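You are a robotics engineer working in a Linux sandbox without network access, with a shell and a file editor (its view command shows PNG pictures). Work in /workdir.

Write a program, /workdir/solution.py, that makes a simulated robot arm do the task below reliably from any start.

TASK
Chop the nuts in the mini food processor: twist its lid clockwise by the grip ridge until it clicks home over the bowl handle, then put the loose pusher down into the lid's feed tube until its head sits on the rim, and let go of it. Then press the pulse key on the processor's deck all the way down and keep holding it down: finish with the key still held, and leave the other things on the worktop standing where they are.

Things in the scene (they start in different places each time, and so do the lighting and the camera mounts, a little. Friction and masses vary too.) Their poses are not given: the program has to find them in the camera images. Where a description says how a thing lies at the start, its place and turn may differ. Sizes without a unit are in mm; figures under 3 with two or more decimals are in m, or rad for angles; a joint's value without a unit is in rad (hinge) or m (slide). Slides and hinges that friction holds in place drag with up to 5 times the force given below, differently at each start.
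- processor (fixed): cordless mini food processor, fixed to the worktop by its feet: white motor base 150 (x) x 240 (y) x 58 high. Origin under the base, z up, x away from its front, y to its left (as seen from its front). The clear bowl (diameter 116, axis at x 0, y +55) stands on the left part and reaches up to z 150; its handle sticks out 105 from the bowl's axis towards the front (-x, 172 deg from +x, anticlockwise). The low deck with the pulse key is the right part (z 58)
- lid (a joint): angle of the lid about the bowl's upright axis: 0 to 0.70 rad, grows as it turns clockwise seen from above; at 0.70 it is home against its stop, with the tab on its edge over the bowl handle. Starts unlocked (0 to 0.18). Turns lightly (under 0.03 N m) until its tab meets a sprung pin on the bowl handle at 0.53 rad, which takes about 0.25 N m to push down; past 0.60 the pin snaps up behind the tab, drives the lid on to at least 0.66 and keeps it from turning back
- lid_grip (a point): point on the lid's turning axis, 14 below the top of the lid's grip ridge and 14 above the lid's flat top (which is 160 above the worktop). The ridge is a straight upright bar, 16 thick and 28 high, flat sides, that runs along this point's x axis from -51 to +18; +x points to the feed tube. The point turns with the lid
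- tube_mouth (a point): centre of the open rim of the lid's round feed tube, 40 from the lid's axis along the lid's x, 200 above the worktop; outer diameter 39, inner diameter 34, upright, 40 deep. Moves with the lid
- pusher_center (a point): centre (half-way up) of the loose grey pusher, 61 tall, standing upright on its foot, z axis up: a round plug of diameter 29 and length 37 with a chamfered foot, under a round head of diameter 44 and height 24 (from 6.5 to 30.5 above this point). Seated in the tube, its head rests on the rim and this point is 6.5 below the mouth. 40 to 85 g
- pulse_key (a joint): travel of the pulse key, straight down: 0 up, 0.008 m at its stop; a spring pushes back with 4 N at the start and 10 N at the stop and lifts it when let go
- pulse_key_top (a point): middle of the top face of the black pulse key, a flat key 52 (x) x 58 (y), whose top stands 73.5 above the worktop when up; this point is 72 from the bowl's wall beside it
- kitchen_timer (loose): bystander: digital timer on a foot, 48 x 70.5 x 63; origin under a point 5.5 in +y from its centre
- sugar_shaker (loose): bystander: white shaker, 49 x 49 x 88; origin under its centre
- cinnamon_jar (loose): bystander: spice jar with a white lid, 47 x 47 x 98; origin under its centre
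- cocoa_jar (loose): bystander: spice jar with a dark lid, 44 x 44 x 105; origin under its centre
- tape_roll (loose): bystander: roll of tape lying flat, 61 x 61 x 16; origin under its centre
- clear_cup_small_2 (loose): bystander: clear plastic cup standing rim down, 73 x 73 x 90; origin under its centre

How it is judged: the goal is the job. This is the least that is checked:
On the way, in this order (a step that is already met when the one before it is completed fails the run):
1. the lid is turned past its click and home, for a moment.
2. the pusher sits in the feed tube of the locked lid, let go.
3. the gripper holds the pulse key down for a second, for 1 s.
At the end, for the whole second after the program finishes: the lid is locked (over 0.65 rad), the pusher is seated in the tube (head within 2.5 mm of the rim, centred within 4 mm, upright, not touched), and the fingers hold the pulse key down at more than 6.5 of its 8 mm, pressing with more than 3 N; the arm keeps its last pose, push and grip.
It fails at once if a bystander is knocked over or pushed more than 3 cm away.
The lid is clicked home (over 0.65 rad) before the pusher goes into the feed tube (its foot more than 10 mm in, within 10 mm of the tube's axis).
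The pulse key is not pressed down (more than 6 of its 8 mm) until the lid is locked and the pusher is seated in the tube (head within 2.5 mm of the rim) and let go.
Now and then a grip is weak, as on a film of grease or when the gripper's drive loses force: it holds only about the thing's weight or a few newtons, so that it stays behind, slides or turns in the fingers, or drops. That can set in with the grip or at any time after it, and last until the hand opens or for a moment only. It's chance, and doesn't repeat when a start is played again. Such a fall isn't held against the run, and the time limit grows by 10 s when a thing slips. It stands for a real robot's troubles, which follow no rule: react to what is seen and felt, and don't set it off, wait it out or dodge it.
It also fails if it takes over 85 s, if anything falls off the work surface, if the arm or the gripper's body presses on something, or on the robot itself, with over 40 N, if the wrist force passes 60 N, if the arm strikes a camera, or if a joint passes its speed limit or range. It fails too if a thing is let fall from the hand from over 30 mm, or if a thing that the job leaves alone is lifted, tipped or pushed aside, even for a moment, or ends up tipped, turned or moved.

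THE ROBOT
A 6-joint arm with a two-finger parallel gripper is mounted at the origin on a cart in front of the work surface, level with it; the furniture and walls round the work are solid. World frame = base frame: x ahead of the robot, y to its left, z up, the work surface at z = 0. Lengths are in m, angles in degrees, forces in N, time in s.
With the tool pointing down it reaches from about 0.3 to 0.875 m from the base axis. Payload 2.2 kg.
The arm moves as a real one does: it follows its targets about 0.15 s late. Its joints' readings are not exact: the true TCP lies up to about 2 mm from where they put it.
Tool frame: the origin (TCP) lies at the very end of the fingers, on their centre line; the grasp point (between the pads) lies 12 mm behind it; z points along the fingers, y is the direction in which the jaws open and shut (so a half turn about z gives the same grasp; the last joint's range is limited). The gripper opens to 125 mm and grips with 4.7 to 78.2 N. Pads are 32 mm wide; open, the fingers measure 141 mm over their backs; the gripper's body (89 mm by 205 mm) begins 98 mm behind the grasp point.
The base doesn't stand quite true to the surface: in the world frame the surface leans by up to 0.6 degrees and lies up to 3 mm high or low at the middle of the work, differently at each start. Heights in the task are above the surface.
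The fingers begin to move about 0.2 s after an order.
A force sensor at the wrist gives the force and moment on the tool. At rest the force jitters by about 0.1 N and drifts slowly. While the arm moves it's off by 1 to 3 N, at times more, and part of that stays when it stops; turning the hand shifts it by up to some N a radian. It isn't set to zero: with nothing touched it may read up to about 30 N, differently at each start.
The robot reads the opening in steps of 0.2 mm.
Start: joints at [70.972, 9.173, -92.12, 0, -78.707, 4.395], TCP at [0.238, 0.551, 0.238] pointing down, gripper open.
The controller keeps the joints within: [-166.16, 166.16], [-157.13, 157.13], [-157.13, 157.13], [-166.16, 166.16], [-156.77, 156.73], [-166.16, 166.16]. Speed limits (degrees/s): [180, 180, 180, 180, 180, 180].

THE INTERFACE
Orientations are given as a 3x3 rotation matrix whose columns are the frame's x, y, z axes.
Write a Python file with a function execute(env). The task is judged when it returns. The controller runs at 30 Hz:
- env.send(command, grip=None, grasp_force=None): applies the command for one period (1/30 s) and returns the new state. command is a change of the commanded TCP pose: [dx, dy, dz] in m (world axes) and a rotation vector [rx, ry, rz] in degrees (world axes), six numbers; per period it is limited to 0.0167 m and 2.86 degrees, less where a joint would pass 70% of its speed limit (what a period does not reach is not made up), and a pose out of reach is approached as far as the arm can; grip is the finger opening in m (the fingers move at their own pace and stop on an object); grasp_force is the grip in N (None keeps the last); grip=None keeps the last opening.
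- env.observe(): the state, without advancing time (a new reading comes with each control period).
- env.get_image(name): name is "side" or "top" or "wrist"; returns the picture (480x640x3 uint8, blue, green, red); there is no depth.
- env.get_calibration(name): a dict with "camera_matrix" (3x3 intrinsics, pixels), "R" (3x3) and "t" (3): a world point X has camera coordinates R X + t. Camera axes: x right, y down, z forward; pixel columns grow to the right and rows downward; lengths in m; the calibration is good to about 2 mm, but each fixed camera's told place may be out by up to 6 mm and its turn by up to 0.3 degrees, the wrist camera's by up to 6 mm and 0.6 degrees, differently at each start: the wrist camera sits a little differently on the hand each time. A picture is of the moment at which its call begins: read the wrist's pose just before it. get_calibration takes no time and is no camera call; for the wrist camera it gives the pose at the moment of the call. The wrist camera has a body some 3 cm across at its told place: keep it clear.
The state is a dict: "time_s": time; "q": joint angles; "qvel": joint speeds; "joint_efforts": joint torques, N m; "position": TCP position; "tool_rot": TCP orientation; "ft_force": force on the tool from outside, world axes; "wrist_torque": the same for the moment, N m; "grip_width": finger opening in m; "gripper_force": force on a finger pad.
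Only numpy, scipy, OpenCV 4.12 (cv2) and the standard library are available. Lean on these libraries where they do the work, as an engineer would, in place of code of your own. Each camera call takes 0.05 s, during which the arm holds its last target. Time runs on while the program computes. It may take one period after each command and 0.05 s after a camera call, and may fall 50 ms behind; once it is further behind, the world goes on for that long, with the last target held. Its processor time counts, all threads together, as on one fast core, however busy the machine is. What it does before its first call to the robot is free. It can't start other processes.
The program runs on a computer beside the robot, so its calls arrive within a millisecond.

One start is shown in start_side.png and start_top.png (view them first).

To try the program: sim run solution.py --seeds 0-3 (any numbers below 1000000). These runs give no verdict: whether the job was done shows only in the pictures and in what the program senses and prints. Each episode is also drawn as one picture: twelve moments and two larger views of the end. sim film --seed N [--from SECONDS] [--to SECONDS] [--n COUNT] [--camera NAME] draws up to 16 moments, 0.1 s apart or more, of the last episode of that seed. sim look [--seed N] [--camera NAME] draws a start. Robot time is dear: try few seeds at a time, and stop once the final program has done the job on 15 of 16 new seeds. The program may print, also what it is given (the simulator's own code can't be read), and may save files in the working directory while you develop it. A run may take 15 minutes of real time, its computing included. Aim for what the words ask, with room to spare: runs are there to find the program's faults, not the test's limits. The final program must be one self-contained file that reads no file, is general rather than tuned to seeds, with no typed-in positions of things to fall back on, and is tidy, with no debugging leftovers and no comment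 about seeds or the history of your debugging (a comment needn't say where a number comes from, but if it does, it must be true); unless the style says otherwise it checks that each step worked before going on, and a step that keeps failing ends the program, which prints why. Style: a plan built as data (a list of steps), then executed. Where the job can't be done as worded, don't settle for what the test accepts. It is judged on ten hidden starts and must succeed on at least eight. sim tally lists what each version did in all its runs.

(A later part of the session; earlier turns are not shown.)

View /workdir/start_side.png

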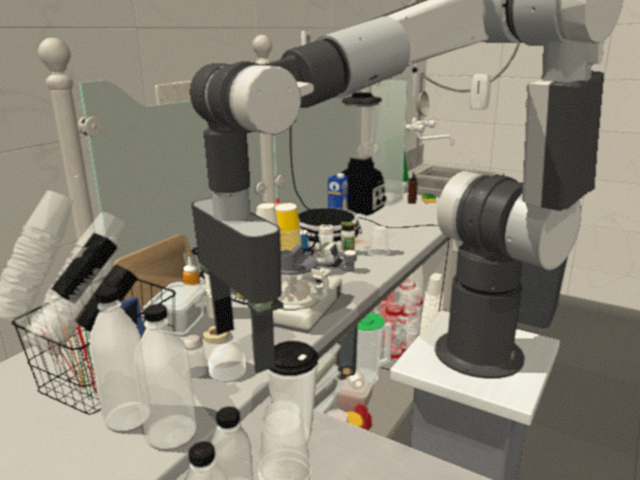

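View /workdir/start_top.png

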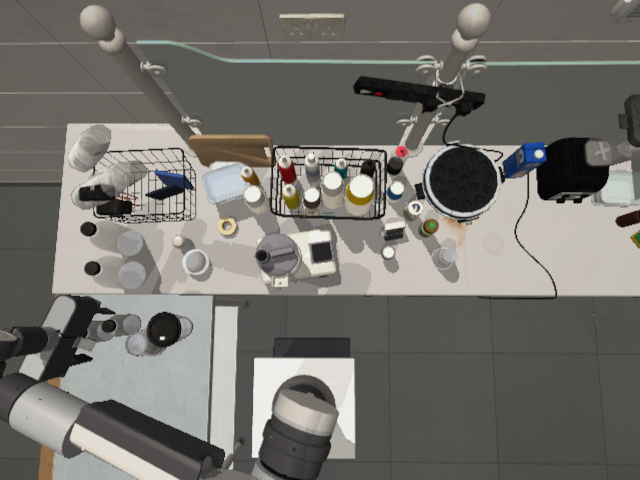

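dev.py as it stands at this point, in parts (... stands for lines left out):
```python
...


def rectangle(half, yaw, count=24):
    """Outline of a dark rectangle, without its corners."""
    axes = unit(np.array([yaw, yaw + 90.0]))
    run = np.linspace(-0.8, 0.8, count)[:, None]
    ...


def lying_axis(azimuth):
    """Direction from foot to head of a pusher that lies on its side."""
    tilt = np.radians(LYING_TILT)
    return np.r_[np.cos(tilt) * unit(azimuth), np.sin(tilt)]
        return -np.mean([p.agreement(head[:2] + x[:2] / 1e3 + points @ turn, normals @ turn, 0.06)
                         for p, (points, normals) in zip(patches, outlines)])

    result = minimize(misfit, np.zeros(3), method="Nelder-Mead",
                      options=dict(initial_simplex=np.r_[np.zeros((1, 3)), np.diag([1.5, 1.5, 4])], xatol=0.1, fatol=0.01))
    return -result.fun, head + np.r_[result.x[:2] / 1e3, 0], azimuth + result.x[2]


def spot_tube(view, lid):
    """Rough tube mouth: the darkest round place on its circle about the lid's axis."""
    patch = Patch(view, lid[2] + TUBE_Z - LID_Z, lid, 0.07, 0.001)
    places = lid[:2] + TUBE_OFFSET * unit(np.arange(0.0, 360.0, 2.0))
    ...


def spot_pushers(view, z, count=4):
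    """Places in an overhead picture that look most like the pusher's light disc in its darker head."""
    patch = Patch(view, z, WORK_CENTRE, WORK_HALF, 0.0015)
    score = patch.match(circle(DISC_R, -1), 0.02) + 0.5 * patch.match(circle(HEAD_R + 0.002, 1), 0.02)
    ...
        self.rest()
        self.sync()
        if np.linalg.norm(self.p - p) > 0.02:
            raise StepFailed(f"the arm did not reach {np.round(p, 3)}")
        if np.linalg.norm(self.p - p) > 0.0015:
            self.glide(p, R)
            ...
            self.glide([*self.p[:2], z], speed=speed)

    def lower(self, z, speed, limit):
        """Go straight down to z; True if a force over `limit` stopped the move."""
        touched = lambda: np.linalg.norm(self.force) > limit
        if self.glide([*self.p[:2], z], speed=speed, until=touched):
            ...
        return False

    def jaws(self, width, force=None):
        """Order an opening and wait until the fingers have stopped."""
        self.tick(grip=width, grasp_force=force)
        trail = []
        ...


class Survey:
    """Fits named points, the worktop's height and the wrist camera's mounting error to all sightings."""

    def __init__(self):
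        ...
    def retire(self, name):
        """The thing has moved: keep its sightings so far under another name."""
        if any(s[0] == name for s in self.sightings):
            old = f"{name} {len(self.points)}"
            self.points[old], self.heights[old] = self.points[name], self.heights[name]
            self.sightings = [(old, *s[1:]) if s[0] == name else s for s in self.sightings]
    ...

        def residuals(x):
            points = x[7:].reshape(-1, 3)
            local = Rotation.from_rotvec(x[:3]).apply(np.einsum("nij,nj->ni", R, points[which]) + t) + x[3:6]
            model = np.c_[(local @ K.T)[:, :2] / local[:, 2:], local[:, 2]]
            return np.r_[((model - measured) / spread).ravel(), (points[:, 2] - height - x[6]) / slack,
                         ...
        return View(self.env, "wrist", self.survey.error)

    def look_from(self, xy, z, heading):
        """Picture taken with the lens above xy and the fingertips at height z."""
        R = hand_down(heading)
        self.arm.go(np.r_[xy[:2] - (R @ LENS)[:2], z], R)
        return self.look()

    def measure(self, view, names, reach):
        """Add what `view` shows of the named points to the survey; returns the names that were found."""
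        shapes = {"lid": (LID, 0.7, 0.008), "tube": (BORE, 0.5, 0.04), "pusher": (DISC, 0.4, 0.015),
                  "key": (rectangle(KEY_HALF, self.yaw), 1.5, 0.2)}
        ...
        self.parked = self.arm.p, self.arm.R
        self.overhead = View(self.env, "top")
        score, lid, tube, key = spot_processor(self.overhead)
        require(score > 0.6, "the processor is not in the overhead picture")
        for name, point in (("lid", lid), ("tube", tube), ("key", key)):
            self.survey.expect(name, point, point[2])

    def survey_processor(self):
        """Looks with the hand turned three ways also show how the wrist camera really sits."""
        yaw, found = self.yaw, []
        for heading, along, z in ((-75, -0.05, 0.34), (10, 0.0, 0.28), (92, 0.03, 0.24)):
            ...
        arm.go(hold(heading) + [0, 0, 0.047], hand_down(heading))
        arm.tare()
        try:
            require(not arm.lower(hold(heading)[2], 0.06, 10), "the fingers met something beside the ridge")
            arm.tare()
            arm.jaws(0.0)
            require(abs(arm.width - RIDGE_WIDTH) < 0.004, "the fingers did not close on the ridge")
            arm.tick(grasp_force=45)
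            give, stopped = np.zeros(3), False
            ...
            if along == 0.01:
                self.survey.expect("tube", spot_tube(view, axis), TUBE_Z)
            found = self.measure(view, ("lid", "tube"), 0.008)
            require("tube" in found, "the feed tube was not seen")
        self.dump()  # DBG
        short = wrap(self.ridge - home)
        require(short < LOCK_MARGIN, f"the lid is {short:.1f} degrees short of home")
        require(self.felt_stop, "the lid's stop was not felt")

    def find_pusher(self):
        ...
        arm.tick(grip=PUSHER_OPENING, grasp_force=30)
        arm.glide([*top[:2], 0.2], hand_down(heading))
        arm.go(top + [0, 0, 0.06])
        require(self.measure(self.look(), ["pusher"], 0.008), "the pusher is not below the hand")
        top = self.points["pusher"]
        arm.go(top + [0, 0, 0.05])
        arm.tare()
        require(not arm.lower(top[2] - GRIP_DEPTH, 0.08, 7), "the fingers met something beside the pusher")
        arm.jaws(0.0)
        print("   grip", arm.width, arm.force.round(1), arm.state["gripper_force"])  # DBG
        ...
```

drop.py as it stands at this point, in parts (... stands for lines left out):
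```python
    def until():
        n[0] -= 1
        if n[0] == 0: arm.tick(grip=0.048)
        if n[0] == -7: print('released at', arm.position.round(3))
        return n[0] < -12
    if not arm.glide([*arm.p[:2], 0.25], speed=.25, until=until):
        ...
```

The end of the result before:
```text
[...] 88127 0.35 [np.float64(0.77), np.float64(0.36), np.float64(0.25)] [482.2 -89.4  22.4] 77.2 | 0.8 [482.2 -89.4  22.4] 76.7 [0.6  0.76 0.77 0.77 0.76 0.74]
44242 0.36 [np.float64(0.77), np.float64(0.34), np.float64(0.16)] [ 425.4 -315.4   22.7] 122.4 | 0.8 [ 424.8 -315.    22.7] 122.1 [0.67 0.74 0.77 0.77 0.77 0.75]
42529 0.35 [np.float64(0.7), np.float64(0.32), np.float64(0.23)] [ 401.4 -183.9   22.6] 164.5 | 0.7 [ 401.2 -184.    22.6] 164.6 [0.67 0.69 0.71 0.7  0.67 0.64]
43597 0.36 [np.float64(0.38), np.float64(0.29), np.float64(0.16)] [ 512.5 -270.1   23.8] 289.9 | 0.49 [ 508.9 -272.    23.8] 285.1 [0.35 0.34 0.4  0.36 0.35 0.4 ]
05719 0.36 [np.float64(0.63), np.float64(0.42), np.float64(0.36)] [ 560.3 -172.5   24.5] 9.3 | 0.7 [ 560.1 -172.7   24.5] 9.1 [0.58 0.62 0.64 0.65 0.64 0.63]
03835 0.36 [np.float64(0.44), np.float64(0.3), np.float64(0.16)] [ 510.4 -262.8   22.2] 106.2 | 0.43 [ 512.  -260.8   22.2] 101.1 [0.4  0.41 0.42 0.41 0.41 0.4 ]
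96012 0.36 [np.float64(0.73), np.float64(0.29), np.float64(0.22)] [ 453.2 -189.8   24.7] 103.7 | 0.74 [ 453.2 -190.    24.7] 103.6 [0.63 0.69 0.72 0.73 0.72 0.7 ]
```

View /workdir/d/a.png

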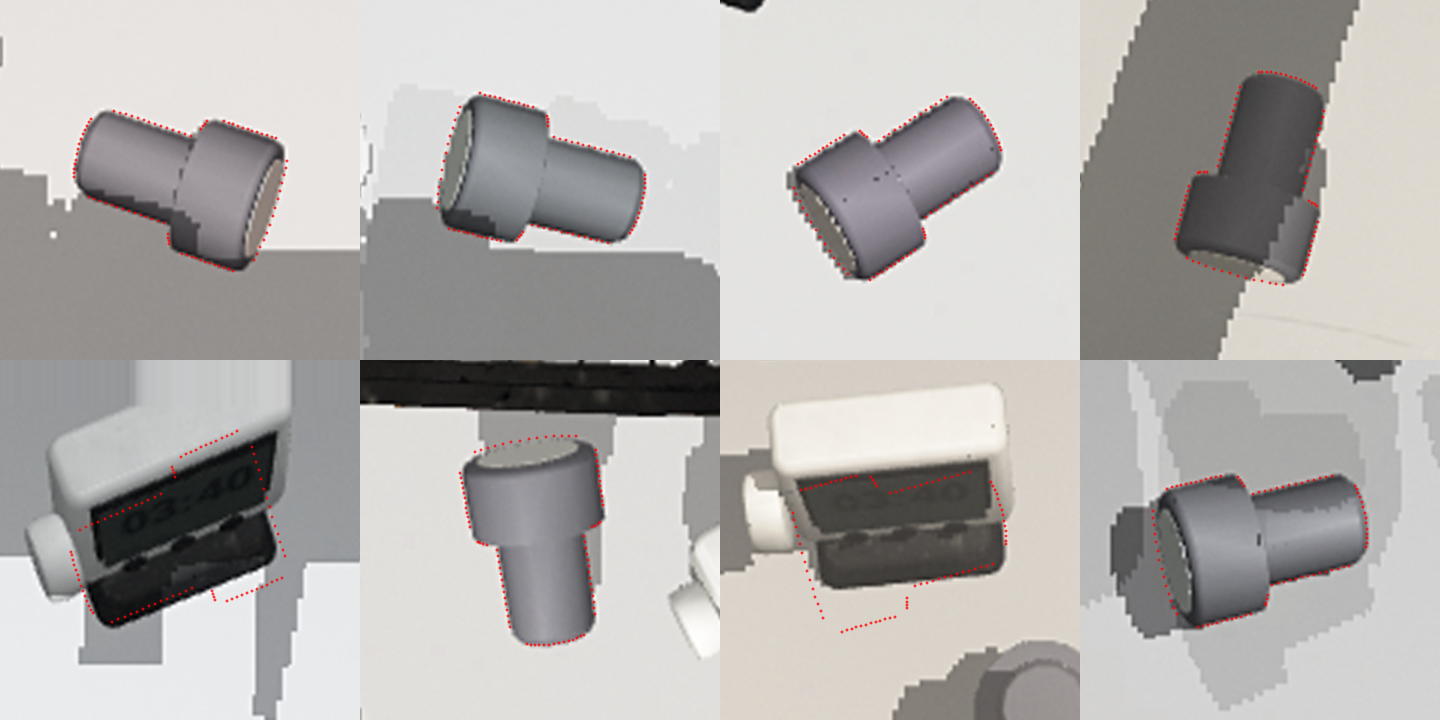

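```bash
cd /workdir; cat > solution.py <<'E'
"""Chop the nuts: lock the processor's lid, seat the pusher in its feed tube, hold the pulse key down.

The overhead camera finds the things roughly, the wrist camera measures them, and every contact is
made by feel. The job is the list PLAN at the end of this file. Units: m, N, s and degrees.
"""
from dataclasses import dataclass
from itertools import product
from typing import Callable, Optional

import cv2
import numpy as np
from scipy.ndimage import maximum_filter
from scipy.optimize import least_squares, minimize
from scipy.spatial.transform import Rotation

cv2.setNumThreads(1)

# The things; heights are above the worktop.
DECK_Z, LID_Z, LID_R, RIDGE_WIDTH = 0.058, 0.160, 0.062, 0.016
TUBE_Z, TUBE_OFFSET, BORE_R = 0.200, 0.040, 0.017
KEY_Z, KEY_HALF, KEY_OFFSET = 0.0735, (0.026, 0.029), 0.130
PLUG_H, PLUG_R, HEAD_H, HEAD_R = 0.037, 0.0145, 0.024, 0.022
PUSHER_H = PLUG_H + HEAD_H
DISC_R = 0.0165                    # the light disc on top of the pusher
LYING_TILT, LYING_Z = 11.5, 0.024  # a pusher on its side: slope of its axis, height of its head's middle
HOME_BEARING = 60.0                # direction of the tube from the lid's axis in the processor's frame, lid home
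LOCK_MARGIN = 2.8                  # the lid counts as locked up to this far short of home

# The robot.
WORK_CENTRE, WORK_HALF = (0.51, 0.0), (0.19, 0.60)  # the area that is searched
LENS = np.array([0.067, -0.013, -0.203])            # wrist camera in the tool frame
TRAVEL_Z = 0.26                    # fingertip height that clears the processor, also with the pusher in the hand
GRIP_DEPTH = 0.030                 # fingertips below the top of a standing pusher
PUSHER_OPENING = 0.055
UP = np.array([0.0, 0.0, 1.0])


class StepFailed(Exception):
    pass


def require(condition, otherwise):
    if not condition:
        raise StepFailed(otherwise)


# ---------------------------------------------------------------- geometry

def unit(angle):
    """Horizontal unit vector(s) at `angle` from +x."""
    a = np.radians(angle)
    return np.stack([np.cos(a), np.sin(a)], -1)


def bearing(v):
    return np.degrees(np.arctan2(v[1], v[0]))


def wrap(angle):
    return (angle + 180.0) % 360.0 - 180.0


def hand(heading, roll=0.0, pitch=0.0):
    """Tool pointing down with its x axis at `heading`, then turned about its own x and y axes."""
    return Rotation.from_euler("ZXY", [heading, 180.0 + roll, pitch], degrees=True).as_matrix()


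def heading_of(R):
    return bearing(R[:, 1]) + 90.0


def wrist_turn(p, heading):
    """Roughly how far the last joint is from the middle of its range with the hand down at p."""
    return wrap(heading - bearing(p) - 6.0)


def circle(radius, sign=1, count=120):
    """Outline (points, dark-to-light normals) of a dark (sign 1) or light (sign -1) disc."""
    out = unit(np.arange(count) * 360.0 / count)
    return radius * out, sign * out


def rectangle(half, yaw, count=24):
    """Outline of a dark rectangle, without its corners."""
    axes = unit(np.array([yaw, yaw + 90.0]))
    run = np.linspace(-0.8, 0.8, count)[:, None]
    return outline_of([(s * half[i] * axes[i] + run * half[1 - i] * axes[1 - i], s * axes[i])
                       for i in (0, 1) for s in (1, -1)])


def outline_of(parts):
    """Join runs of points, each with one normal, into an outline."""
    return np.vstack([p for p, _ in parts]), np.vstack([np.tile(n, (len(p), 1)) for p, n in parts])


LID, BORE, DISC = circle(LID_R, count=240), circle(BORE_R), circle(DISC_R, -1)


# ---------------------------------------------------------------- seeing

@dataclass
class Camera:
    K: np.ndarray
    R: np.ndarray
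    t: np.ndarray

    @property
    def centre(self):
        return -self.R.T @ self.t

    def project(self, points):
        h = (points @ self.R.T + self.t) @ self.K.T
        return h[..., :2] / h[..., 2:]

    def corrected(self, error):
        """This camera with its mount turned by error[:3] (rad) and shifted by error[3:]."""
        turn = Rotation.from_rotvec(error[:3]).as_matrix()
        return Camera(self.K, turn @ self.R, turn @ self.t + error[3:])


class View:
    """One picture as log brightness, with its camera; `seen` is 0 where the hand hides the scene."""

    def __init__(self, env, name, error=(0.0,) * 6):
        state, told = env.observe(), env.get_calibration(name)
        self.light = np.log(cv2.cvtColor(env.get_image(name), cv2.COLOR_BGR2GRAY).astype(np.float32) + 10)
        self.told = Camera(*(np.array(told[k]) for k in ("camera_matrix", "R", "t")))
        self.camera = self.told.corrected(np.array(error))
        self.seen = np.ones_like(self.light)
        if name == "wrist":
            gap = state["grip_width"] / 2
            fingers = [((-0.016, 0.016), (s * gap, s * (gap + 0.010)), (0.0, -0.11)) for s in (1, -1)]
            for box in fingers + [((-0.06, 0.014), (-0.1, 0.1), (-0.11,))]:
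                corners = state["position"] + np.array(list(product(*box))) @ state["tool_rot"].T
                cv2.fillConvexPoly(self.seen, cv2.convexHull(self.camera.project(corners).astype(np.int32)), 0)
            self.seen = cv2.erode(self.seen, np.ones((9, 9), np.uint8))


class Patch:
    """A view redrawn on the horizontal plane at height z: rows along x, columns along y."""

    def __init__(self, view, z, centre, half, step):
        n = np.round(np.broadcast_to(half, 2) / step).astype(int)
        self.step, self.z, self.origin = step, z, np.asarray(centre[:2]) - n * step
        camera, size = view.camera, (2 * n[1] + 1, 2 * n[0] + 1)
        plane = np.array([[0, step, self.origin[0]], [step, 0, self.origin[1]], [0, 0, z], [0, 0, 1]])
        H = camera.K @ np.c_[camera.R, camera.t] @ plane
        flags = cv2.INTER_LINEAR | cv2.WARP_INVERSE_MAP
        self.light = cv2.warpPerspective(view.light, H, size, flags=flags, borderMode=cv2.BORDER_REPLICATE)
        self.seen = cv2.warpPerspective(view.seen, H, size, flags=flags)
        smooth = cv2.GaussianBlur(self.light, (0, 0), 0.8)
        self.gx = cv2.Sobel(smooth, cv2.CV_32F, 0, 1, scale=0.125) * self.seen
        self.gy = cv2.Sobel(smooth, cv2.CV_32F, 1, 0, scale=0.125) * self.seen

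    def place(self, index):
        return self.origin + np.asarray(index) * self.step

    def distance_from(self, xy):
        return np.linalg.norm(self.place(np.moveaxis(np.indices(self.light.shape), 0, -1)) - xy[:2], axis=-1)

    def sample(self, layer, xy):
        index = ((xy - self.origin) / self.step).astype(np.float32).reshape(len(xy), -1, 2)
        return cv2.remap(layer, index[..., 1], index[..., 0], cv2.INTER_LINEAR).reshape(xy.shape[:-1])

    def agreement(self, points, normals, faint):
        """How well the edges at `points` agree with `normals`, -1 to 1; edges under `faint` count little."""
        gx, gy = self.sample(self.gx, points), self.sample(self.gy, points)
        return np.mean((gx * normals[..., 0] + gy * normals[..., 1]) / (np.hypot(gx, gy) + faint), -1)

    def match(self, outline, faint=0.03):
        """The agreement of an outline put at each place in turn."""
        points, normals = outline
        n = int(np.abs(points).max() / self.step) + 2
        index = np.round(points / self.step).astype(int) + n
        strength, score = np.hypot(self.gx, self.gy) + faint, 0
        for axis, g in enumerate((self.gx, self.gy)):
            kernel = np.zeros((2 * n + 1, 2 * n + 1), np.float32)
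            np.add.at(kernel, tuple(index.T), normals[:, axis] / len(points))
            score = score + cv2.filter2D(g / strength, -1, kernel, borderType=cv2.BORDER_CONSTANT)
        return score

    def peaks(self, score, count=1, apart=0.04):
        """The best local maxima of `score` as (xy, value)."""
        index = np.argwhere(score == maximum_filter(score, int(apart / self.step) | 1))
        index = index[np.argsort(-score[tuple(index.T)])[:count]]
        return [(self.place(i), float(score[tuple(i)])) for i in index]


@dataclass
class Sighting:
    point: np.ndarray  # where the line of sight meets the assumed height
    scale: float       # apparent size over true size
    share: float       # part of the outline that was found

    def by_size(self, view):
        """The point at the distance that its apparent size tells."""
        return view.camera.centre + (self.point - view.camera.centre) / self.scale


def sight(view, outline, guess, reach):
    """Find a horizontal outline within `reach` of the point `guess`, then shift and scale it onto the edges."""
    points, normals = outline
    size, rows = np.abs(points).max(), np.arange(len(points))
    rough = Patch(view, guess[2], guess, size + reach + 0.004, 0.001)
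    centre = rough.peaks(np.where(rough.distance_from(guess) < reach, rough.match(outline), -1))[0][0]
    patch = Patch(view, guess[2], centre, 1.1 * size + 0.008, 0.0005)
    design = 1e3 * np.c_[normals, np.sum(points * normals, 1)]
    fit = np.r_[centre, 1.0]
    for span in (0.003 + 0.03 * size, 0.002, 0.0012):
        offsets = np.arange(-span, span + 1e-9, patch.step / 2)
        xy = (fit[:2] + fit[2] * points)[:, None] + offsets[:, None] * normals[:, None]
        slope = patch.sample(patch.gx, xy) * normals[:, :1] + patch.sample(patch.gy, xy) * normals[:, 1:]
        before, here, after = slope[:, :-2], slope[:, 1:-1], slope[:, 2:]
        edges = (here >= before) & (here > after) & (here > np.maximum(0.012, 0.25 * slope.max(1, keepdims=True)))
        nearest, ok = 1 + np.where(edges, np.abs(offsets[1:-1]), 1.0).argmin(1), edges.any(1)
        if ok.sum() < 12:
            return Sighting(np.r_[centre, patch.z], 1.0, 0.0)
        a, b, c = (slope[rows, nearest + k][ok] for k in (-1, 0, 1))
        shift = offsets[nearest[ok]] + patch.step / 4 * (a - c) / (a - 2 * b + c)
        result = least_squares(lambda x: design[ok] @ x - 1e3 * shift, np.zeros(3), jac=lambda x: design[ok],
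                               loss="cauchy", f_scale=0.3, x_scale=[1e-3, 1e-3, 1e-3 / size], ftol=1e-4)
        fit += result.x
    return Sighting(np.r_[fit[:2], patch.z], fit[2], np.sum(np.abs(result.fun) < 0.6) / len(points))


def spot_processor(view):
    """Score, rough lid centre and rough key top in an overhead picture."""
    lids, keys = (Patch(view, z, WORK_CENTRE, WORK_HALF, 0.002) for z in (LID_Z, KEY_Z))
    angles = np.arange(0.0, 360.0, 1.5)
    shapes = np.array([rectangle(KEY_HALF, a + 90, 8) for a in angles])
    found = []
    for centre, lid_score in lids.peaks(lids.match(LID), 8):
        places = centre + KEY_OFFSET * unit(angles)
        key_score = keys.agreement(places[:, None] + shapes[:, 0], shapes[:, 1], 0.05)
        found.append((lid_score + key_score.max(), np.r_[centre, LID_Z], np.r_[places[key_score.argmax()], KEY_Z]))
    return max(found, key=lambda f: f[0])


def spot_tube(view, lid):
    """Rough tube mouth: the darkest round place on its circle about the lid's axis."""
    patch = Patch(view, lid[2] + TUBE_Z - LID_Z, lid, 0.07, 0.001)
    places = lid[:2] + TUBE_OFFSET * unit(np.arange(0.0, 360.0, 2.0))
    rings = places[:, None] + circle(0.010, count=12)[0]
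    return places[patch.sample(patch.light + 10 * (1 - patch.seen), rings).mean(1).argmin()]


def spot_pushers(view):
    """Places in an overhead picture that look most like the pusher's light disc in its darker head."""
    patch = Patch(view, PUSHER_H, WORK_CENTRE, WORK_HALF, 0.0015)
    score = patch.match(DISC, 0.02) + 0.5 * patch.match(circle(HEAD_R + 0.002), 0.02)
    pattern = cv2.blur(np.hypot(patch.gx, patch.gy), (11, 11))
    return [xy for xy, _ in patch.peaks(score - 5 * pattern, 3)]


def spot_changes(before, after, tube):
    """Places that have changed between two overhead pictures, darkened ones first, but for the feed tube."""
    a, b = (Patch(v, HEAD_R, WORK_CENTRE, WORK_HALF, 0.003) for v in (before, after))
    eye, change = after.camera.centre, a.light - b.light
    change[a.distance_from(eye + (tube - eye) * (eye[2] - a.z) / (eye[2] - tube[2])) < 0.035] = 0
    score = cv2.GaussianBlur(np.maximum(change, -0.3 * change), (0, 0), 4)
    return [xy for xy, value in a.peaks(score, 3, 0.12) if value > 0.04]


def spot_standing(views, xy, support, reach):
    """The top of a pusher standing near xy at height `support`, if the views agree on its size and height."""
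    seen = [sight(v, DISC, np.r_[xy, support + PUSHER_H], reach) for v in views]
    good = [s.point for s in seen if s.share > 0.75 and abs(s.scale - 1) < 0.05]
    if len(good) >= 2 and np.ptp(good, axis=0).max() < 0.0013:
        return np.mean(good, 0)
    return None


def lying_axis(azimuth):
    """Direction from foot to head of a pusher that lies on its side."""
    level, rise = unit(LYING_TILT)
    return np.r_[level * unit(azimuth), rise]


def lying_outline(camera, head, azimuth):
    """Silhouette of a lying pusher on the horizontal plane through `head`, the middle of its head."""
    axis, eye, ahead, across = lying_axis(azimuth), camera.centre - head, unit(azimuth), unit(azimuth + 90)
    side = np.cross(eye, axis)
    side /= np.linalg.norm(side)
    bulge = np.cross(axis, side)
    bulge *= np.sign((bulge[:2] - bulge[2] * eye[:2] / eye[2]) @ ahead)
    arc, foot = unit(np.linspace(-50, 50, 14)), HEAD_H / 2 - PUSHER_H
    parts = [(HEAD_H / 2 * axis + HEAD_R * arc @ [bulge, side], ahead),
             (foot * axis + (PLUG_R - 0.002) * arc @ [-bulge, side], -ahead)]
    for s in (1, -1):
        parts += [(np.outer(np.linspace(-0.009, 0.009, 12), axis) + s * HEAD_R * side, s * across),
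                  (np.outer(np.linspace(foot + 0.004, -0.018, 14), axis) + s * PLUG_R * side, s * across),
                  (HEAD_R * unit(s * np.linspace(50, 65, 4)) @ [-bulge, side] - HEAD_H / 2 * axis, -ahead)]
    points, normals = outline_of(parts)
    return (eye + (points - eye) * eye[2] / (eye[2] - points[:, 2:]))[:, :2], normals


def fit_lying(views, head, azimuth):
    """Refine a lying pusher's place and direction; returns agreement, head, azimuth."""
    seen = [(Patch(v, head[2], head, 0.07, 0.001), *lying_outline(v.camera, head, azimuth)) for v in views]

    def misfit(x):
        turn = unit(np.array([x[2], x[2] + 90.0]))
        return -np.mean([patch.agreement(head[:2] + x[:2] / 1e3 + points @ turn, normals @ turn, 0.06)
                         for patch, points, normals in seen])

    simplex = np.r_[np.zeros((1, 3)), np.diag([1.5, 1.5, 4.0])]
    best = minimize(misfit, np.zeros(3), method="Nelder-Mead",
                    options=dict(initial_simplex=simplex, xatol=0.1, fatol=0.01))
    return -best.fun, head + np.r_[best.x[:2] / 1e3, 0], azimuth + best.x[2]


def spot_lying(views, xy, support):
    """The best match for a pusher lying near xy at height `support`, as `fit_lying` returns it."""
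    head = np.r_[xy[:2], support + LYING_Z]
    patch = Patch(views[0], head[2], xy, 0.11, 0.002)
    rough = [(*patch.peaks(patch.match(lying_outline(views[0].camera, head, azimuth), 0.08))[0], azimuth)
             for azimuth in range(0, 360, 10)]
    rough.sort(key=lambda r: -r[1])
    return max((fit_lying(views, np.r_[place, head[2]], azimuth) for place, _, azimuth in rough[:3]),
               key=lambda fit: fit[0])


def stereo_cloud(a, b, centre, floor):
    """Points on the edges of whatever stands on the worktop, from two views that differ along x or y."""
    step, reach = 0.001, 64
    base = b.camera.centre - a.camera.centre
    along_x = abs(base[0]) > abs(base[1])
    if base[0 if along_x else 1] < 0:
        a, b = b, a
    first, second = (Patch(v, floor, centre, 0.30, step) for v in (a, b))
    lay = (lambda m: np.ascontiguousarray(m.T)) if along_x else (lambda m: m)
    grey = [lay(((p.light - 2.3) * 75).clip(0, 255).astype(np.uint8)) for p in (first, second)]
    matcher = cv2.StereoSGBM_create(-reach, 2 * reach, 7, P1=300, P2=2400, disp12MaxDiff=1, uniquenessRatio=15,
                                    speckleWindowSize=80, speckleRange=1)
    shift = lay(matcher.compute(*grey)) / 16.0 * step
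    edge = np.abs(first.gx if along_x else first.gy) > 0.015
    valid = edge & (shift > 0.002) & (shift < np.linalg.norm(base)) & (first.seen > 0.99) & (second.seen > 0.99)
    part = shift[valid] / (shift[valid] + np.linalg.norm(base))
    ground = np.c_[first.place(np.argwhere(valid)), np.full(len(part), floor)]
    return ground + part[:, None] * (a.camera.centre - ground)


def clearances(cloud, p, R):
    """Distance of each point from the space that fingers, body and camera sweep coming down to the pose p, R."""
    x, y, z = ((cloud - p) @ R).T
    boxes = np.array([(np.abs(x) - 0.016, np.abs(np.abs(y) - PUSHER_OPENING / 2 - 0.006) - 0.006, z),
                      (np.abs(x) - 0.045, np.abs(y) - 0.103, z + 0.110),
                      (np.abs(x - LENS[0]) - 0.015, np.abs(y - LENS[1]) - 0.015, z - LENS[2] - 0.015)])
    return np.linalg.norm(boxes.clip(0), axis=1).min(0)


class Survey:
    """Fits named points, the worktop's height and the wrist camera's mounting error to all sightings."""

    def __init__(self):
        self.error, self.floor = np.zeros(6), 0.0
        self.points, self.heights, self.sightings = {}, {}, []

    def expect(self, name, xy, height, slack=0.001):
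        """Start a point afresh, `height` above the worktop; its past sightings stay under another name."""
        if name in self.points:
            old = f"{name} {len(self.points)}"
            self.points[old], self.heights[old] = self.points[name], self.heights[name]
            self.sightings = [(old, *s[1:]) if s[0] == name else s for s in self.sightings]
        self.points[name], self.heights[name] = np.r_[xy[:2], height + self.floor], (height, slack)

    def add(self, name, view, seen, pixel_spread, depth_spread):
        depth = (view.camera.R @ seen.by_size(view) + view.camera.t)[2]
        self.sightings.append((name, view.told, np.r_[view.camera.project(seen.point), depth],
                               np.array([pixel_spread, pixel_spread, depth_spread * depth])))

    def solve(self):
        seen_names, cameras, measured, spread = zip(*self.sightings)
        names, which = np.unique(seen_names, return_inverse=True)
        K, R, t = cameras[0].K, np.array([c.R for c in cameras]), np.array([c.t for c in cameras])
        measured, spread = np.array(measured), np.array(spread)
        height, slack = np.array([self.heights[n] for n in names]).T

        def residuals(x):
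            points = x[7:].reshape(-1, 3)
            local = Rotation.from_rotvec(x[:3]).apply(np.einsum("nij,nj->ni", R, points[which]) + t) + x[3:6]
            model = np.c_[(local @ K.T)[:, :2] / local[:, 2:], local[:, 2]]
            return np.r_[((model - measured) / spread).ravel(), (points[:, 2] - height - x[6]) / slack,
                         x[:3] / 0.006, x[3:6] / 0.004, x[6] / 0.003]

        start = np.r_[self.error, self.floor, np.ravel([self.points[n] for n in names])]
        x = least_squares(residuals, start, loss="soft_l1", f_scale=2.0, x_scale=0.001, ftol=1e-4, max_nfev=30).x
        self.error, self.floor = x[:6], x[6]
        self.points.update(zip(names, x[7:].reshape(-1, 3)))


# ---------------------------------------------------------------- moving

class Arm:
    """Smooth and guarded moves on top of the incremental controller; p and R are the commanded pose."""
    RATE = 30.0

    def __init__(self, env):
        self.env, self.state = env, env.observe()
        self.p, self.R = self.position, self.rotation
        self.force_zero, self.torque_zero = self.state["ft_force"], self.state["wrist_torque"]

    position = property(lambda self: np.array(self.state["position"]))
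    rotation = property(lambda self: np.array(self.state["tool_rot"]))
    width = property(lambda self: self.state["grip_width"])
    force = property(lambda self: self.state["ft_force"] - self.force_zero)
    torque = property(lambda self: self.state["wrist_torque"] - self.torque_zero)

    def tick(self, p=None, R=None, **grip):
        p = self.p if p is None else np.array(p, float)
        R = self.R if R is None else R
        turn = Rotation.from_matrix(R @ self.R.T).as_rotvec(degrees=True)
        self.state = self.env.send(np.r_[p - self.p, turn], **grip)
        self.p, self.R = p, R

    def rest(self):
        """Wait until the arm stands still in free space, and take that pose as the commanded one."""
        trail = []
        for _ in range(30):
            self.tick()
            trail.append(np.r_[self.position, 0.1 * self.rotation[:, 0]])
            if len(trail) > 6 and np.ptp(trail[-4:], axis=0).max() < 0.00025:
                break
        self.p, self.R = self.position, self.rotation

    def tare(self):
        readings = []
        for _ in range(4):
            self.tick()
            readings.append((self.state["ft_force"], self.state["wrist_torque"]))
        self.force_zero, self.torque_zero = np.mean(readings, 0)

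    def glide(self, p, R=None, speed=0.30, until=None):
        """Straight move with soft ends, turning the way the last joint allows; True if `until()` cut it short."""
        p0, R0, p = self.p, self.R, np.asarray(p, float)
        R = R0 if R is None else R
        about_z = lambda angle: Rotation.from_euler("z", angle, degrees=True).as_matrix()
        spin = wrist_turn(p, heading_of(R)) - wrist_turn(p0, heading_of(R0)) + bearing(p) - bearing(p0)
        tilt = Rotation.from_matrix((about_z(spin) @ R0).T @ R).as_rotvec()
        length, angle = np.linalg.norm(p - p0), np.hypot(spin, 1.4 * np.degrees(np.linalg.norm(tilt)))
        cruise = max(length / speed, angle / 75.0, 1e-3)
        ramp = np.hanning(int(np.clip(50 * max(length, angle / 300) / cruise, 2, 10)) + 2)[1:-1]
        pace = np.convolve(np.ones(int(np.ceil(cruise * self.RATE))), ramp)
        for u in np.cumsum(pace) / pace.sum():
            self.tick(p0 + u * (p - p0), about_z(u * spin) @ R0 @ Rotation.from_rotvec(u * tilt).as_matrix())
            if until and until():
                return True
        return False

    def go(self, p, R=None, speed=0.30):
        """Move through free space and come to rest at the pose."""
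        R = self.R if R is None else R
        self.glide(p, R, speed)
        self.rest()
        if np.linalg.norm(self.p - p) > 0.0015:
            self.glide(p, R)
            self.rest()
        require(np.linalg.norm(self.p - p) < 0.005, f"the arm did not reach {np.round(p, 3)}")

    def rise(self, z):
        if self.p[2] < z:
            self.glide([*self.p[:2], z], speed=0.25)

    def lower(self, z, speed, limit):
        """Go straight down to z; True if a force over `limit` stopped the move."""
        touched = lambda: np.linalg.norm(self.force) > limit
        if self.glide([*self.p[:2], z], speed=speed, until=touched):
            self.tick([*self.p[:2], self.position[2]])
            return True
        return False

    def jaws(self, width, force=None):
        """Order an opening and wait until the fingers have stopped."""
        self.tick(grip=width, grasp_force=force)
        trail = []
        for _ in range(75):
            self.tick()
            trail.append(self.width)
            if len(trail) > 10 and np.ptp(trail[-4:]) < 0.0003:
                break


# ---------------------------------------------------------------- the steps

@dataclass
class Hold:
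    """How the pusher was picked up."""
    p: np.ndarray      # tool pose at the pick
    R: np.ndarray
    top: np.ndarray    # middle of the pusher's top in the tool frame
    pitch: float = 0.0  # turn about the tool's y axis that stands the pusher up


class Job:
    """The actions of the plan and what they have found out."""

    def __init__(self, env):
        self.env, self.arm, self.survey = env, Arm(env), Survey()
        self.points = self.survey.points
        self.parking = self.overhead = None  # a pose out of the overhead camera's way, and its picture from the start
        self.felt_stop = False
        self.places = []                     # where to look for the pusher; empty once it is lost
        self.lying = None                    # (head, azimuth) if the pusher was found on its side
        self.cloud = None                    # what stands round the pusher
        self.hold = None

    yaw = property(lambda self: bearing(self.points["lid"] - self.points["key"]) - 90.0)
    ridge = property(lambda self: bearing(self.points["tube"] - self.points["lid"]))
    holding = property(lambda self: abs(self.arm.width - 2 * HEAD_R) < 0.004)

    def look(self):
        return View(self.env, "wrist", self.survey.error)

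    def look_from(self, xy, z, heading):
        """Picture taken with the lens above xy and the fingertips at height z."""
        self.arm.go(np.r_[xy[:2] - (hand(heading) @ LENS)[:2], z], hand(heading))
        return self.look()

    def measure(self, view, names, reach):
        """Add what `view` shows of the named points to the survey; returns the names that were found."""
        # outline, least share of it, spread of its place (pixels) and of its size (relative)
        features = {"lid": (LID, 0.4, 0.7, 0.008), "tube": (BORE, 0.73, 0.5, 0.04), "pusher": (DISC, 0.7, 0.4, 0.015),
                    "key": (rectangle(KEY_HALF, self.yaw), 0.45, 1.5, 0.2)}
        found = []
        for name in names:
            outline, share, *spreads = features[name]
            seen = sight(view, outline, self.points[name], reach)
            if seen.share > share and abs(seen.scale - 1) < 0.06:
                self.survey.add(name, view, seen, *spreads)
                found.append(name)
        if found:
            self.survey.solve()
        return found

    def find_things(self):
        self.arm.tick(grip=0.1)
        self.arm.rise(0.35)
        self.arm.rest()
        self.parking, self.overhead = (self.arm.p, self.arm.R), View(self.env, "top")
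        score, lid, key = spot_processor(self.overhead)
        require(score > 0.6, "the processor is not in the overhead picture")
        self.survey.expect("lid", lid, LID_Z)
        self.survey.expect("key", key, KEY_Z)
        self.survey.expect("tube", spot_tube(self.overhead, lid), TUBE_Z)
        self.places = spot_pushers(self.overhead)

    def survey_processor(self):
        """Looks with the hand turned three ways also show how the wrist camera really sits."""
        yaw, found = self.yaw, []
        for heading, along, z in ((-75, -0.02, 0.36), (10, 0.0, 0.28), (92, 0.01, 0.25)):
            view = self.look_from(self.points["lid"][:2] + along * unit(yaw + 90), z, yaw + heading)
            found += self.measure(view, ("lid", "key", "tube"), 0.022)
        require(found.count("lid") > 1 and found.count("key") > 1 and "tube" in found, "it was not seen clearly")

    def twist_lid(self):
        """Grip the ridge clear of the tube and turn about the lid's axis until the stop is felt."""
        arm, axis = self.arm, self.points["lid"]
        heading, home = self.ridge, self.yaw + HOME_BEARING
        place = lambda angle: np.r_[axis[:2] - 0.012 * unit(angle), axis[2] + 0.008]
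        arm.tick(grip=0.045, grasp_force=15)
        arm.go(place(heading) + 0.047 * UP, hand(heading))
        arm.tare()
        require(not arm.lower(place(heading)[2], 0.06, 10), "the fingers met something beside the ridge")
        arm.rest()
        arm.tare()
        arm.jaws(0.0)
        require(abs(arm.width - RIDGE_WIDTH) < 0.004, "the fingers did not close on the ridge")
        arm.tick(grasp_force=45)
        give, self.felt_stop = np.zeros(3), False
        while not self.felt_stop and heading > home - 8 and np.linalg.norm(arm.force) < 30:
            heading -= (25 if heading > home + 14 else 8) / arm.RATE
            give += 1e-5 * np.sign(arm.force) * (np.abs(arm.force) - 3).clip(0)
            arm.tick(place(heading) + give, hand(heading))
            self.felt_stop = arm.torque[2] > 0.7
        arm.tick(R=hand(heading_of(arm.rotation)))
        self.leave_lid()

    def leave_lid(self):
        self.arm.jaws(0.045)
        self.arm.rise(0.23)

    def check_lid(self):
        home, axis, found = self.yaw + HOME_BEARING, self.points["lid"], []
        self.arm.tick(grip=0.1)
        views = [self.look_from(axis[:2] + along * unit(home), 0.235, home) for along in (0.02, 0.06)]
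        self.survey.expect("tube", spot_tube(views[0], axis), TUBE_Z)
        for view in views:
            found += self.measure(view, ("lid", "tube"), 0.010)
        require("tube" in found, "the feed tube was not seen")
        short = wrap(self.ridge - home)
        require(short < LOCK_MARGIN, f"the lid is {short:.1f} degrees short of home")
        require(self.felt_stop, "the lid's stop was not felt")
        return f"{short:+.1f} degrees from home"

    def find_pusher(self):
        """Look closely at each likely place; a lost pusher is sought where the overhead picture has changed."""
        arm, floor = self.arm, self.survey.floor
        arm.tick(grip=0.1)
        arm.rise(TRAVEL_Z)
        places, self.places = self.places, []
        supports, reach = [0.0], 0.025
        if not places:
            arm.rise(self.parking[0][2])
            arm.go(*self.parking, speed=0.35)
            places = spot_changes(self.overhead, View(self.env, "top"), self.points["tube"])
            supports, reach = [0.0, DECK_Z, KEY_Z, LID_Z], 0.06
        for xy in places:
            views = [self.look_from(xy + offset, 0.31, 0) for offset in ((0.06, 0.04), (0.06, 0.0), (0.02, 0.0))]
            pose = self.recognise_pusher(views[::-1], xy, supports, reach)
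            if pose:
                self.cloud = np.vstack([stereo_cloud(views[1], v, xy, floor) for v in views[::2]])
                return pose
        raise StepFailed("it was not seen standing on its foot or lying on its side")

    def recognise_pusher(self, views, xy, supports, reach):
        """Note the pusher's pose if the views show it on one of the `supports`, and say what it is."""
        for support in supports:
            top = spot_standing(views, xy, support + self.survey.floor, reach)
            if top is not None:
                self.lying = None
                self.survey.expect("pusher", top, support + PUSHER_H, 0.003)
                for view in views:
                    self.measure(view, ["pusher"], 0.004)
                return f"standing, top at {top.round(3)}"
        for support in supports:
            score, head, azimuth = spot_lying(views, xy, support + self.survey.floor)
            if score > 0.55:
                self.lying = head, azimuth
                return f"lying, head at {head.round(3)}"
        return None

    def freest_heading(self, p, headings, foot, top):
        """The heading that leaves the hand at p the most room; the pusher runs from `foot` to `top`."""
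        axis = (top - foot) / PUSHER_H
        nearest = foot + np.outer(((self.cloud - foot) @ axis).clip(0, PUSHER_H - 0.01), axis)
        cloud = self.cloud[np.linalg.norm(self.cloud - nearest, axis=1) > HEAD_R + 0.008]
        room = {h: clearances(cloud, p, hand(h)) for h in headings if abs(wrist_turn(p, h)) < 158}
        best = min(room, key=lambda h: np.sum((1 - room[h] / 0.025).clip(0) ** 2) + 0.1 * abs(wrap(h)))
        require(np.sum(room[best] == 0) < 100, "there is no room for the hand round the pusher")
        return best

    def grip_pusher(self):
        self.arm.tick(grip=PUSHER_OPENING, grasp_force=30)
        return self.grip_lying(*self.lying) if self.lying else self.grip_standing(self.points["pusher"])

    def grip_standing(self, top):
        arm, self.places = self.arm, [top[:2]]
        heading = self.freest_heading(top - GRIP_DEPTH * UP, range(-120, 121, 15), top - PUSHER_H * UP, top)
        arm.glide([*top[:2], max(0.2, top[2] + 0.1)], hand(heading))
        arm.go(top + 0.06 * UP)
        require(self.measure(self.look(), ["pusher"], 0.008), "the pusher is not below the hand")
        top = self.points["pusher"]
        arm.go(top + 0.05 * UP)
        arm.tare()
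        require(not arm.lower(top[2] - GRIP_DEPTH, 0.08, 7), "the fingers met something beside the pusher")
        self.close_on_pusher(-GRIP_DEPTH * UP)
        gripped = self.top_in_hand()
        arm.go(arm.p + 0.02 * UP, speed=0.1)
        require(np.linalg.norm(self.top_in_hand() - gripped) < 0.004, "it slid in the fingers")
        return f"heading {heading}"

    def grip_lying(self, head, azimuth):
        """Grip the head across its axis from above, a set height over the surface that the fingertips feel."""
        arm, axis, self.places = self.arm, lying_axis(azimuth), [head[:2]]
        top, support = head + HEAD_H / 2 * axis, head[2] - LYING_Z
        heading = self.freest_heading(np.r_[head[:2], support], (azimuth, azimuth + 180), top - PUSHER_H * axis, top)
        arm.glide([*head[:2], max(TRAVEL_Z, support + 0.12)], hand(heading))
        arm.go([*head[:2], support + 0.09])
        score, head, seen_azimuth = fit_lying([self.look()], head, azimuth)
        require(score > 0.45, "the pusher is not below the hand")
        arm.go([*head[:2], support + 0.06], hand(heading + seen_azimuth - azimuth))
        arm.tare()
        require(not arm.lower(support + 0.009, 0.07, 6), "the fingers met something beside the pusher")
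        require(arm.lower(support - 0.008, 0.015, 4), "the surface under the pusher was not felt")
        top = np.r_[head[:2], arm.p[2] + LYING_Z] + HEAD_H / 2 * lying_axis(seen_azimuth)
        arm.go(arm.p + 0.007 * UP)
        towards_head = 1 if heading == azimuth else -1
        self.close_on_pusher(arm.R.T @ (top - arm.p) * [1, 0, 1], towards_head * (90 - LYING_TILT))
        arm.go(arm.p + 0.045 * UP, speed=0.12)
        require(self.holding, "it stayed behind")
        return f"heading {wrap(heading):.0f}"

    def close_on_pusher(self, top, pitch=0.0):
        self.arm.jaws(0.0)
        self.hold = Hold(self.arm.p, self.arm.R, top, pitch)
        require(self.holding, "the fingers did not close on its head")

    def top_in_hand(self):
        """The middle of the held pusher's top in the tool frame, seen afresh if it faces the camera."""
        arm = self.arm
        require(self.holding, "it has left the hand")
        if not self.hold.pitch:
            view = self.look()
            tries = [sight(view, DISC, arm.position + up * UP, 0.012) for up in (GRIP_DEPTH, GRIP_DEPTH / 2, 0.0)]
            seen = max(tries, key=lambda s: s.share - abs(s.scale - 1))
            require(seen.share > 0.4, "it is not upright in the hand")
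            self.hold.top = arm.rotation.T @ (seen.by_size(view) - arm.position)
        return self.hold.top

    def carry_pusher(self):
        """Bring it upright over the tube; a hand that holds it across comes in level from the key's side."""
        arm, pitch, self.places = self.arm, self.hold.pitch, []
        heading = self.ridge if not pitch else 72.0 if pitch > 0 else 72.0 - 180
        above = np.r_[self.points["tube"][:2], TRAVEL_Z + (0.015 if pitch else 0)]
        lost = lambda: not self.holding
        for p, R in (([*arm.p[:2], above[2]], arm.R), (above, hand(heading)), (above, hand(heading, pitch=pitch))):
            require(not arm.glide(p, R, until=lost), "it has left the hand")
        arm.rest()

    def insert_pusher(self):
        """Feel the plug into the tube, trying places round the mouth if it lands on the rim, and let go."""
        arm, R = self.arm, self.arm.R
        seated_top = self.points["tube"] + HEAD_H * UP
        shifts = 0.0035 * unit(heading_of(R) + np.array([0, 180, 90, 270, 45, 225, 135, 315]))
        for tries, shift in enumerate([(0.0, 0.0), *shifts], 1):
            seat = seated_top + np.r_[shift, 0] - R @ self.top_in_hand()
            arm.go(seat + (PLUG_H + 0.008) * UP, R)
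            arm.tare()
            stopped = arm.lower(seat[2] + PLUG_H - 0.008, 0.025, 6) or arm.lower(seat[2] + 0.007, 0.04, 12)
            if not stopped:
                arm.tare()
                arm.lower(seat[2] - 0.006, 0.01, 4)
            high = arm.position[2] + (R @ self.top_in_hand())[2] - seated_top[2]
            if high < 0.015:
                self.let_go()
                return f"try {tries}"
            arm.glide([*arm.p[:2], seat[2] + PLUG_H + 0.008], speed=0.1)
            arm.rest()
        raise StepFailed("it keeps catching on the tube")

    def let_go(self):
        """Open, withdraw upwards and point the hand down again."""
        arm = self.arm
        arm.jaws(PUSHER_OPENING + 0.003)
        self.hold = None
        arm.rise(TRAVEL_Z + 0.01)
        arm.glide(arm.p, hand(heading_of(arm.R)))

    def put_back(self):
        """Free the hand after a failure: a pusher that is still in it is set down where it was picked up."""
        arm, hold = self.arm, self.hold
        if hold and self.holding:
            if np.linalg.norm((arm.p - hold.p)[:2]) > 0.01:
                arm.rise(TRAVEL_Z + 0.015)
                arm.glide(arm.p, hand(heading_of(arm.R)))
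                arm.glide([*hold.p[:2], arm.p[2]], hold.R)
            arm.go([*hold.p[:2], min(arm.p[2], hold.p[2] + 0.05)], speed=0.2)
            arm.tare()
            arm.lower(hold.p[2], 0.03, 4)
            self.places = [hold.p[:2]]
        self.let_go()

    def check_pusher(self):
        tube = self.points["tube"]
        view = self.look_from(tube, TRAVEL_Z + 0.01, self.ridge)
        seen = sight(view, DISC, tube + HEAD_H * UP, 0.01)
        off = seen.by_size(view) - tube - HEAD_H * UP
        require(seen.share > 0.7 and np.linalg.norm(off[:2]) < 0.004 and abs(off[2]) < 0.006, "it is not in the tube")
        return f"{(off * 1e3).round(1)} mm from its seat"

    def press_key(self):
        """Press with closed fingers, the hand edge-on to the bowl and leaning away from what stands behind."""
        arm, key = self.arm, self.points["key"]
        arm.tick(grip=0.0, grasp_force=40)
        arm.rise(TRAVEL_Z)
        arm.glide([*key[:2], TRAVEL_Z], hand(self.yaw + 90, roll=-12))
        arm.go(key + 0.015 * UP, speed=0.2)
        arm.tare()
        untouched, held = arm.position[2], 0
        for _ in range(round(7 * arm.RATE)):
            push = arm.force[2]
            if push < 3:
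                untouched = arm.position[2]
            held = held + 1 if push > 13.5 else 0
            if held > 1.5 * arm.RATE or arm.p[2] < key[2] - 0.025:
                break
            arm.tick(arm.p if held else arm.p - 0.00025 * UP)
        travel = untouched - arm.position[2]
        require(held > arm.RATE and travel > 0.005, f"it went down {travel * 1e3:.1f} mm with {arm.force[2]:.0f} N")
        return f"down {travel * 1e3:.1f} mm with {arm.force[2]:.0f} N"

    def back_off(self):
        self.arm.rise(TRAVEL_Z)


# ---------------------------------------------------------------- the plan

@dataclass(frozen=True)
class Step:
    name: str
    action: Callable                 # raises StepFailed unless it worked; may return a remark
    resume_at: str                   # the step to go on with after a failure
    undo: Optional[Callable] = None  # makes the arm safe after a failure
    tries: int = 3


PLAN = [
    Step("find the things", Job.find_things, "find the things"),
    Step("survey the processor", Job.survey_processor, "survey the processor"),
    Step("twist the lid", Job.twist_lid, "check the lid", Job.leave_lid),
    Step("check the lid", Job.check_lid, "twist the lid", tries=4),
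    Step("find the pusher", Job.find_pusher, "find the pusher"),
    Step("grip the pusher", Job.grip_pusher, "find the pusher", Job.put_back, tries=4),
    Step("carry the pusher", Job.carry_pusher, "check the pusher", Job.put_back),
    Step("insert the pusher", Job.insert_pusher, "check the pusher", Job.put_back),
    Step("check the pusher", Job.check_pusher, "find the pusher"),
    Step("press the key", Job.press_key, "press the key", Job.back_off),
]


def execute(env):
    job, names = Job(env), [step.name for step in PLAN]
    failures, index = dict.fromkeys(names, 0), 0
    while index < len(PLAN):
        step = PLAN[index]
        try:
            remark = step.action(job) or "done"
            index += 1
        except StepFailed as reason:
            remark = f"FAILED, {reason}"
            failures[step.name] += 1
            index = names.index(step.resume_at)
            if step.undo:
                step.undo(job)
        print(f"{env.observe()['time_s']:5.1f} s  {step.name}: {remark}")
        if failures[step.name] >= step.tries:
            print(f"Giving up: '{step.name}' failed {step.tries} times.")
            return
E
cat > inject.py <<'E'


_exec2 = execute
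def execute(env):
    """Development only: let the pusher go once, part-way through the carry."""
    rng = np.random.default_rng(int(abs(env.observe()['ft_force'][1]) * 1e6))
    n = [int(rng.uniform(*WHEN))]; on = [False]
    carry = Job.carry_pusher
    def c(job): on[0] = True; return carry(job)
    i = [s.name for s in PLAN].index('carry the pusher'); PLAN[i] = Step(PLAN[i].name, c, PLAN[i].resume_at, PLAN[i].undo)
    class W:
        def __getattr__(s, k): return getattr(env, k)
        def send(s, cmd, **k):
            if on[0]:
                n[0] -= 1
                if n[0] == 0: k = dict(grip=0.0465)
                if n[0] == -5: k = dict(grip=0.0); print('released at', env.observe()['position'].round(3))
            return env.send(cmd, **k)
    _exec2(W())
E
(cat solution.py inject.py; echo "WHEN=(15,50)"; cat rec.py) > dev_drop.py; cat solution.py rec.py > dev.py; sim run dev_drop.py --seeds 200-203 | cut -c1-200
```

```text
seed 200: stopped at 85.00 s: out of time (85.0 s, 1.88 s of it while the program computed)
  peaks (forces smoothed over 0.04 s; joint_speed as a share of its limit): {'wrist_N': 14.33, 'joint_speed': 0.48}
  printed:
    tag 71649
      1.2 s  find the things: done
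      7.8 s  survey the processor: done
     14.7 s  twist the lid: done
     16.4 s  check the lid: +0.1 degrees from home
     21.3 s  find the pusher: standing, top at [ 0.415 -0.349  0.06 ]
     26.4 s  grip the pusher: heading 0
    released at [ 0.438 -0.228  0.261]
     29.7 s  carry the pusher: FAILED, it has left the hand
     31.3 s  check the pusher: FAILED, it is not in the tube
     39.5 s  find the pusher: lying, head at [ 0.486 -0.044  0.023]
     46.7 s  grip the pusher: heading 80
     52.8 s  carry the pusher: done
     58.7 s  insert the pusher: try 1
     61.5 s  check the pusher: FAILED, it is not in the tube
     77.1 s  find the pusher: FAILED, it was not seen standing on its foot or lying on its side
seed 201: ran (75.45 s, 4.77 s of it while the program computed)
  peaks (forces smoothed over 0.04 s; joint_speed as a share of its limit): {'wrist_N': 6.49, 'joint_speed': 0.45}
  printed:
    tag 88127
      1.4 s  find the things: done
      8.0 s  survey the processor: done
     14.8 s  twist the lid: done
     16.5 s  check the lid: +0.6 degrees from home
     20.4 s  find the pusher: standing, top at [ 0.469 -0.163  0.059]
     25.5 s  grip the pusher: heading -15
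    released at [ 0.469 -0.158  0.259]
     28.4 s  carry the pusher: FAILED, it has left the hand
     29.8 s  check the pusher: FAILED, it is not in the tube
     44.8 s  find the pusher: FAILED, it was not seen standing on its foot or lying on its side
     59.5 s  find the pusher: FAILED, it was not seen standing on its foot or lying on its side
     74.1 s  find the pusher: FAILED, it was not seen standing on its foot or lying on its side
    Giving up: 'find the pusher' failed 3 times.
seed 202: stopped at 85.00 s: out of time (85.0 s, 3.64 s of it while the program computed)
  peaks (forces smoothed over 0.04 s; joint_speed as a share of its limit): {'wrist_N': 6.36, 'joint_speed': 0.45}
  printed:
    tag 44242
      1.4 s  find the things: done
      7.9 s  survey the processor: done
     15.1 s  twist the lid: done
     16.7 s  check the lid: +0.4 degrees from home
     21.3 s  find the pusher: standing, top at [ 0.475 -0.398  0.059]
     26.8 s  grip the pusher: heading 15
    released at [ 0.476 -0.397  0.234]
     29.4 s  carry the pusher: FAILED, it has left the hand
     31.6 s  check the pusher: FAILED, it is not in the tube
     51.6 s  find the pusher: FAILED, it was not seen standing on its foot or lying on its side
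     73.1 s  find the pusher: FAILED, it was not seen standing on its foot or lying on its side
seed 203: ran (53.82 s, 1.32 s of it while the program computed)
  peaks (forces smoothed over 0.04 s; joint_speed as a share of its limit): {'wrist_N': 7.57, 'joint_speed': 0.45}
  printed:
    tag 42529
      1.3 s  find the things: done
      7.8 s  survey the processor: done
     14.6 s  twist the lid: done
     16.3 s  check the lid: +0.7 degrees from home
     20.6 s  find the pusher: standing, top at [ 0.468 -0.202  0.059]
     26.3 s  grip the pusher: heading -90
    released at [ 0.471 -0.181  0.26 ]
     29.2 s  carry the pusher: FAILED, it has left the hand
     31.2 s  check the pusher: FAILED, it is not in the tube
     40.0 s  find the pusher: lying, head at [ 0.388 -0.149  0.022]
     40.8 s  grip the pusher: FAILED, there is no room for the hand round the pusher
     43.8 s  find the pusher: lying, head at [ 0.388 -0.149  0.022]
     44.7 s  grip the pusher: FAILED, there is no room for the hand round the pusher
     47.7 s  find the pusher: lying, head at [ 0.388 -0.149  0.022]
     48.6 s  grip the pusher: FAILED, there is no room for the hand round the pusher
     51.6 s  find the pusher: lying, head at [ 0.388 -0.149  0.022]
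     52.5 s  grip the pusher: FAILED, there is no room for the hand round the pusher
    Giving up: 'grip the pusher' failed 4 times.
seed 200 drawn, picture: /workdir/pics/film_36_200.png
seed 201 drawn, picture: /workdir/pics/film_36_201.png
seed 202 drawn, picture: /workdir/pics/film_36_202.png
seed 203 drawn, picture: /workdir/pics/film_36_203.png
4 run
```

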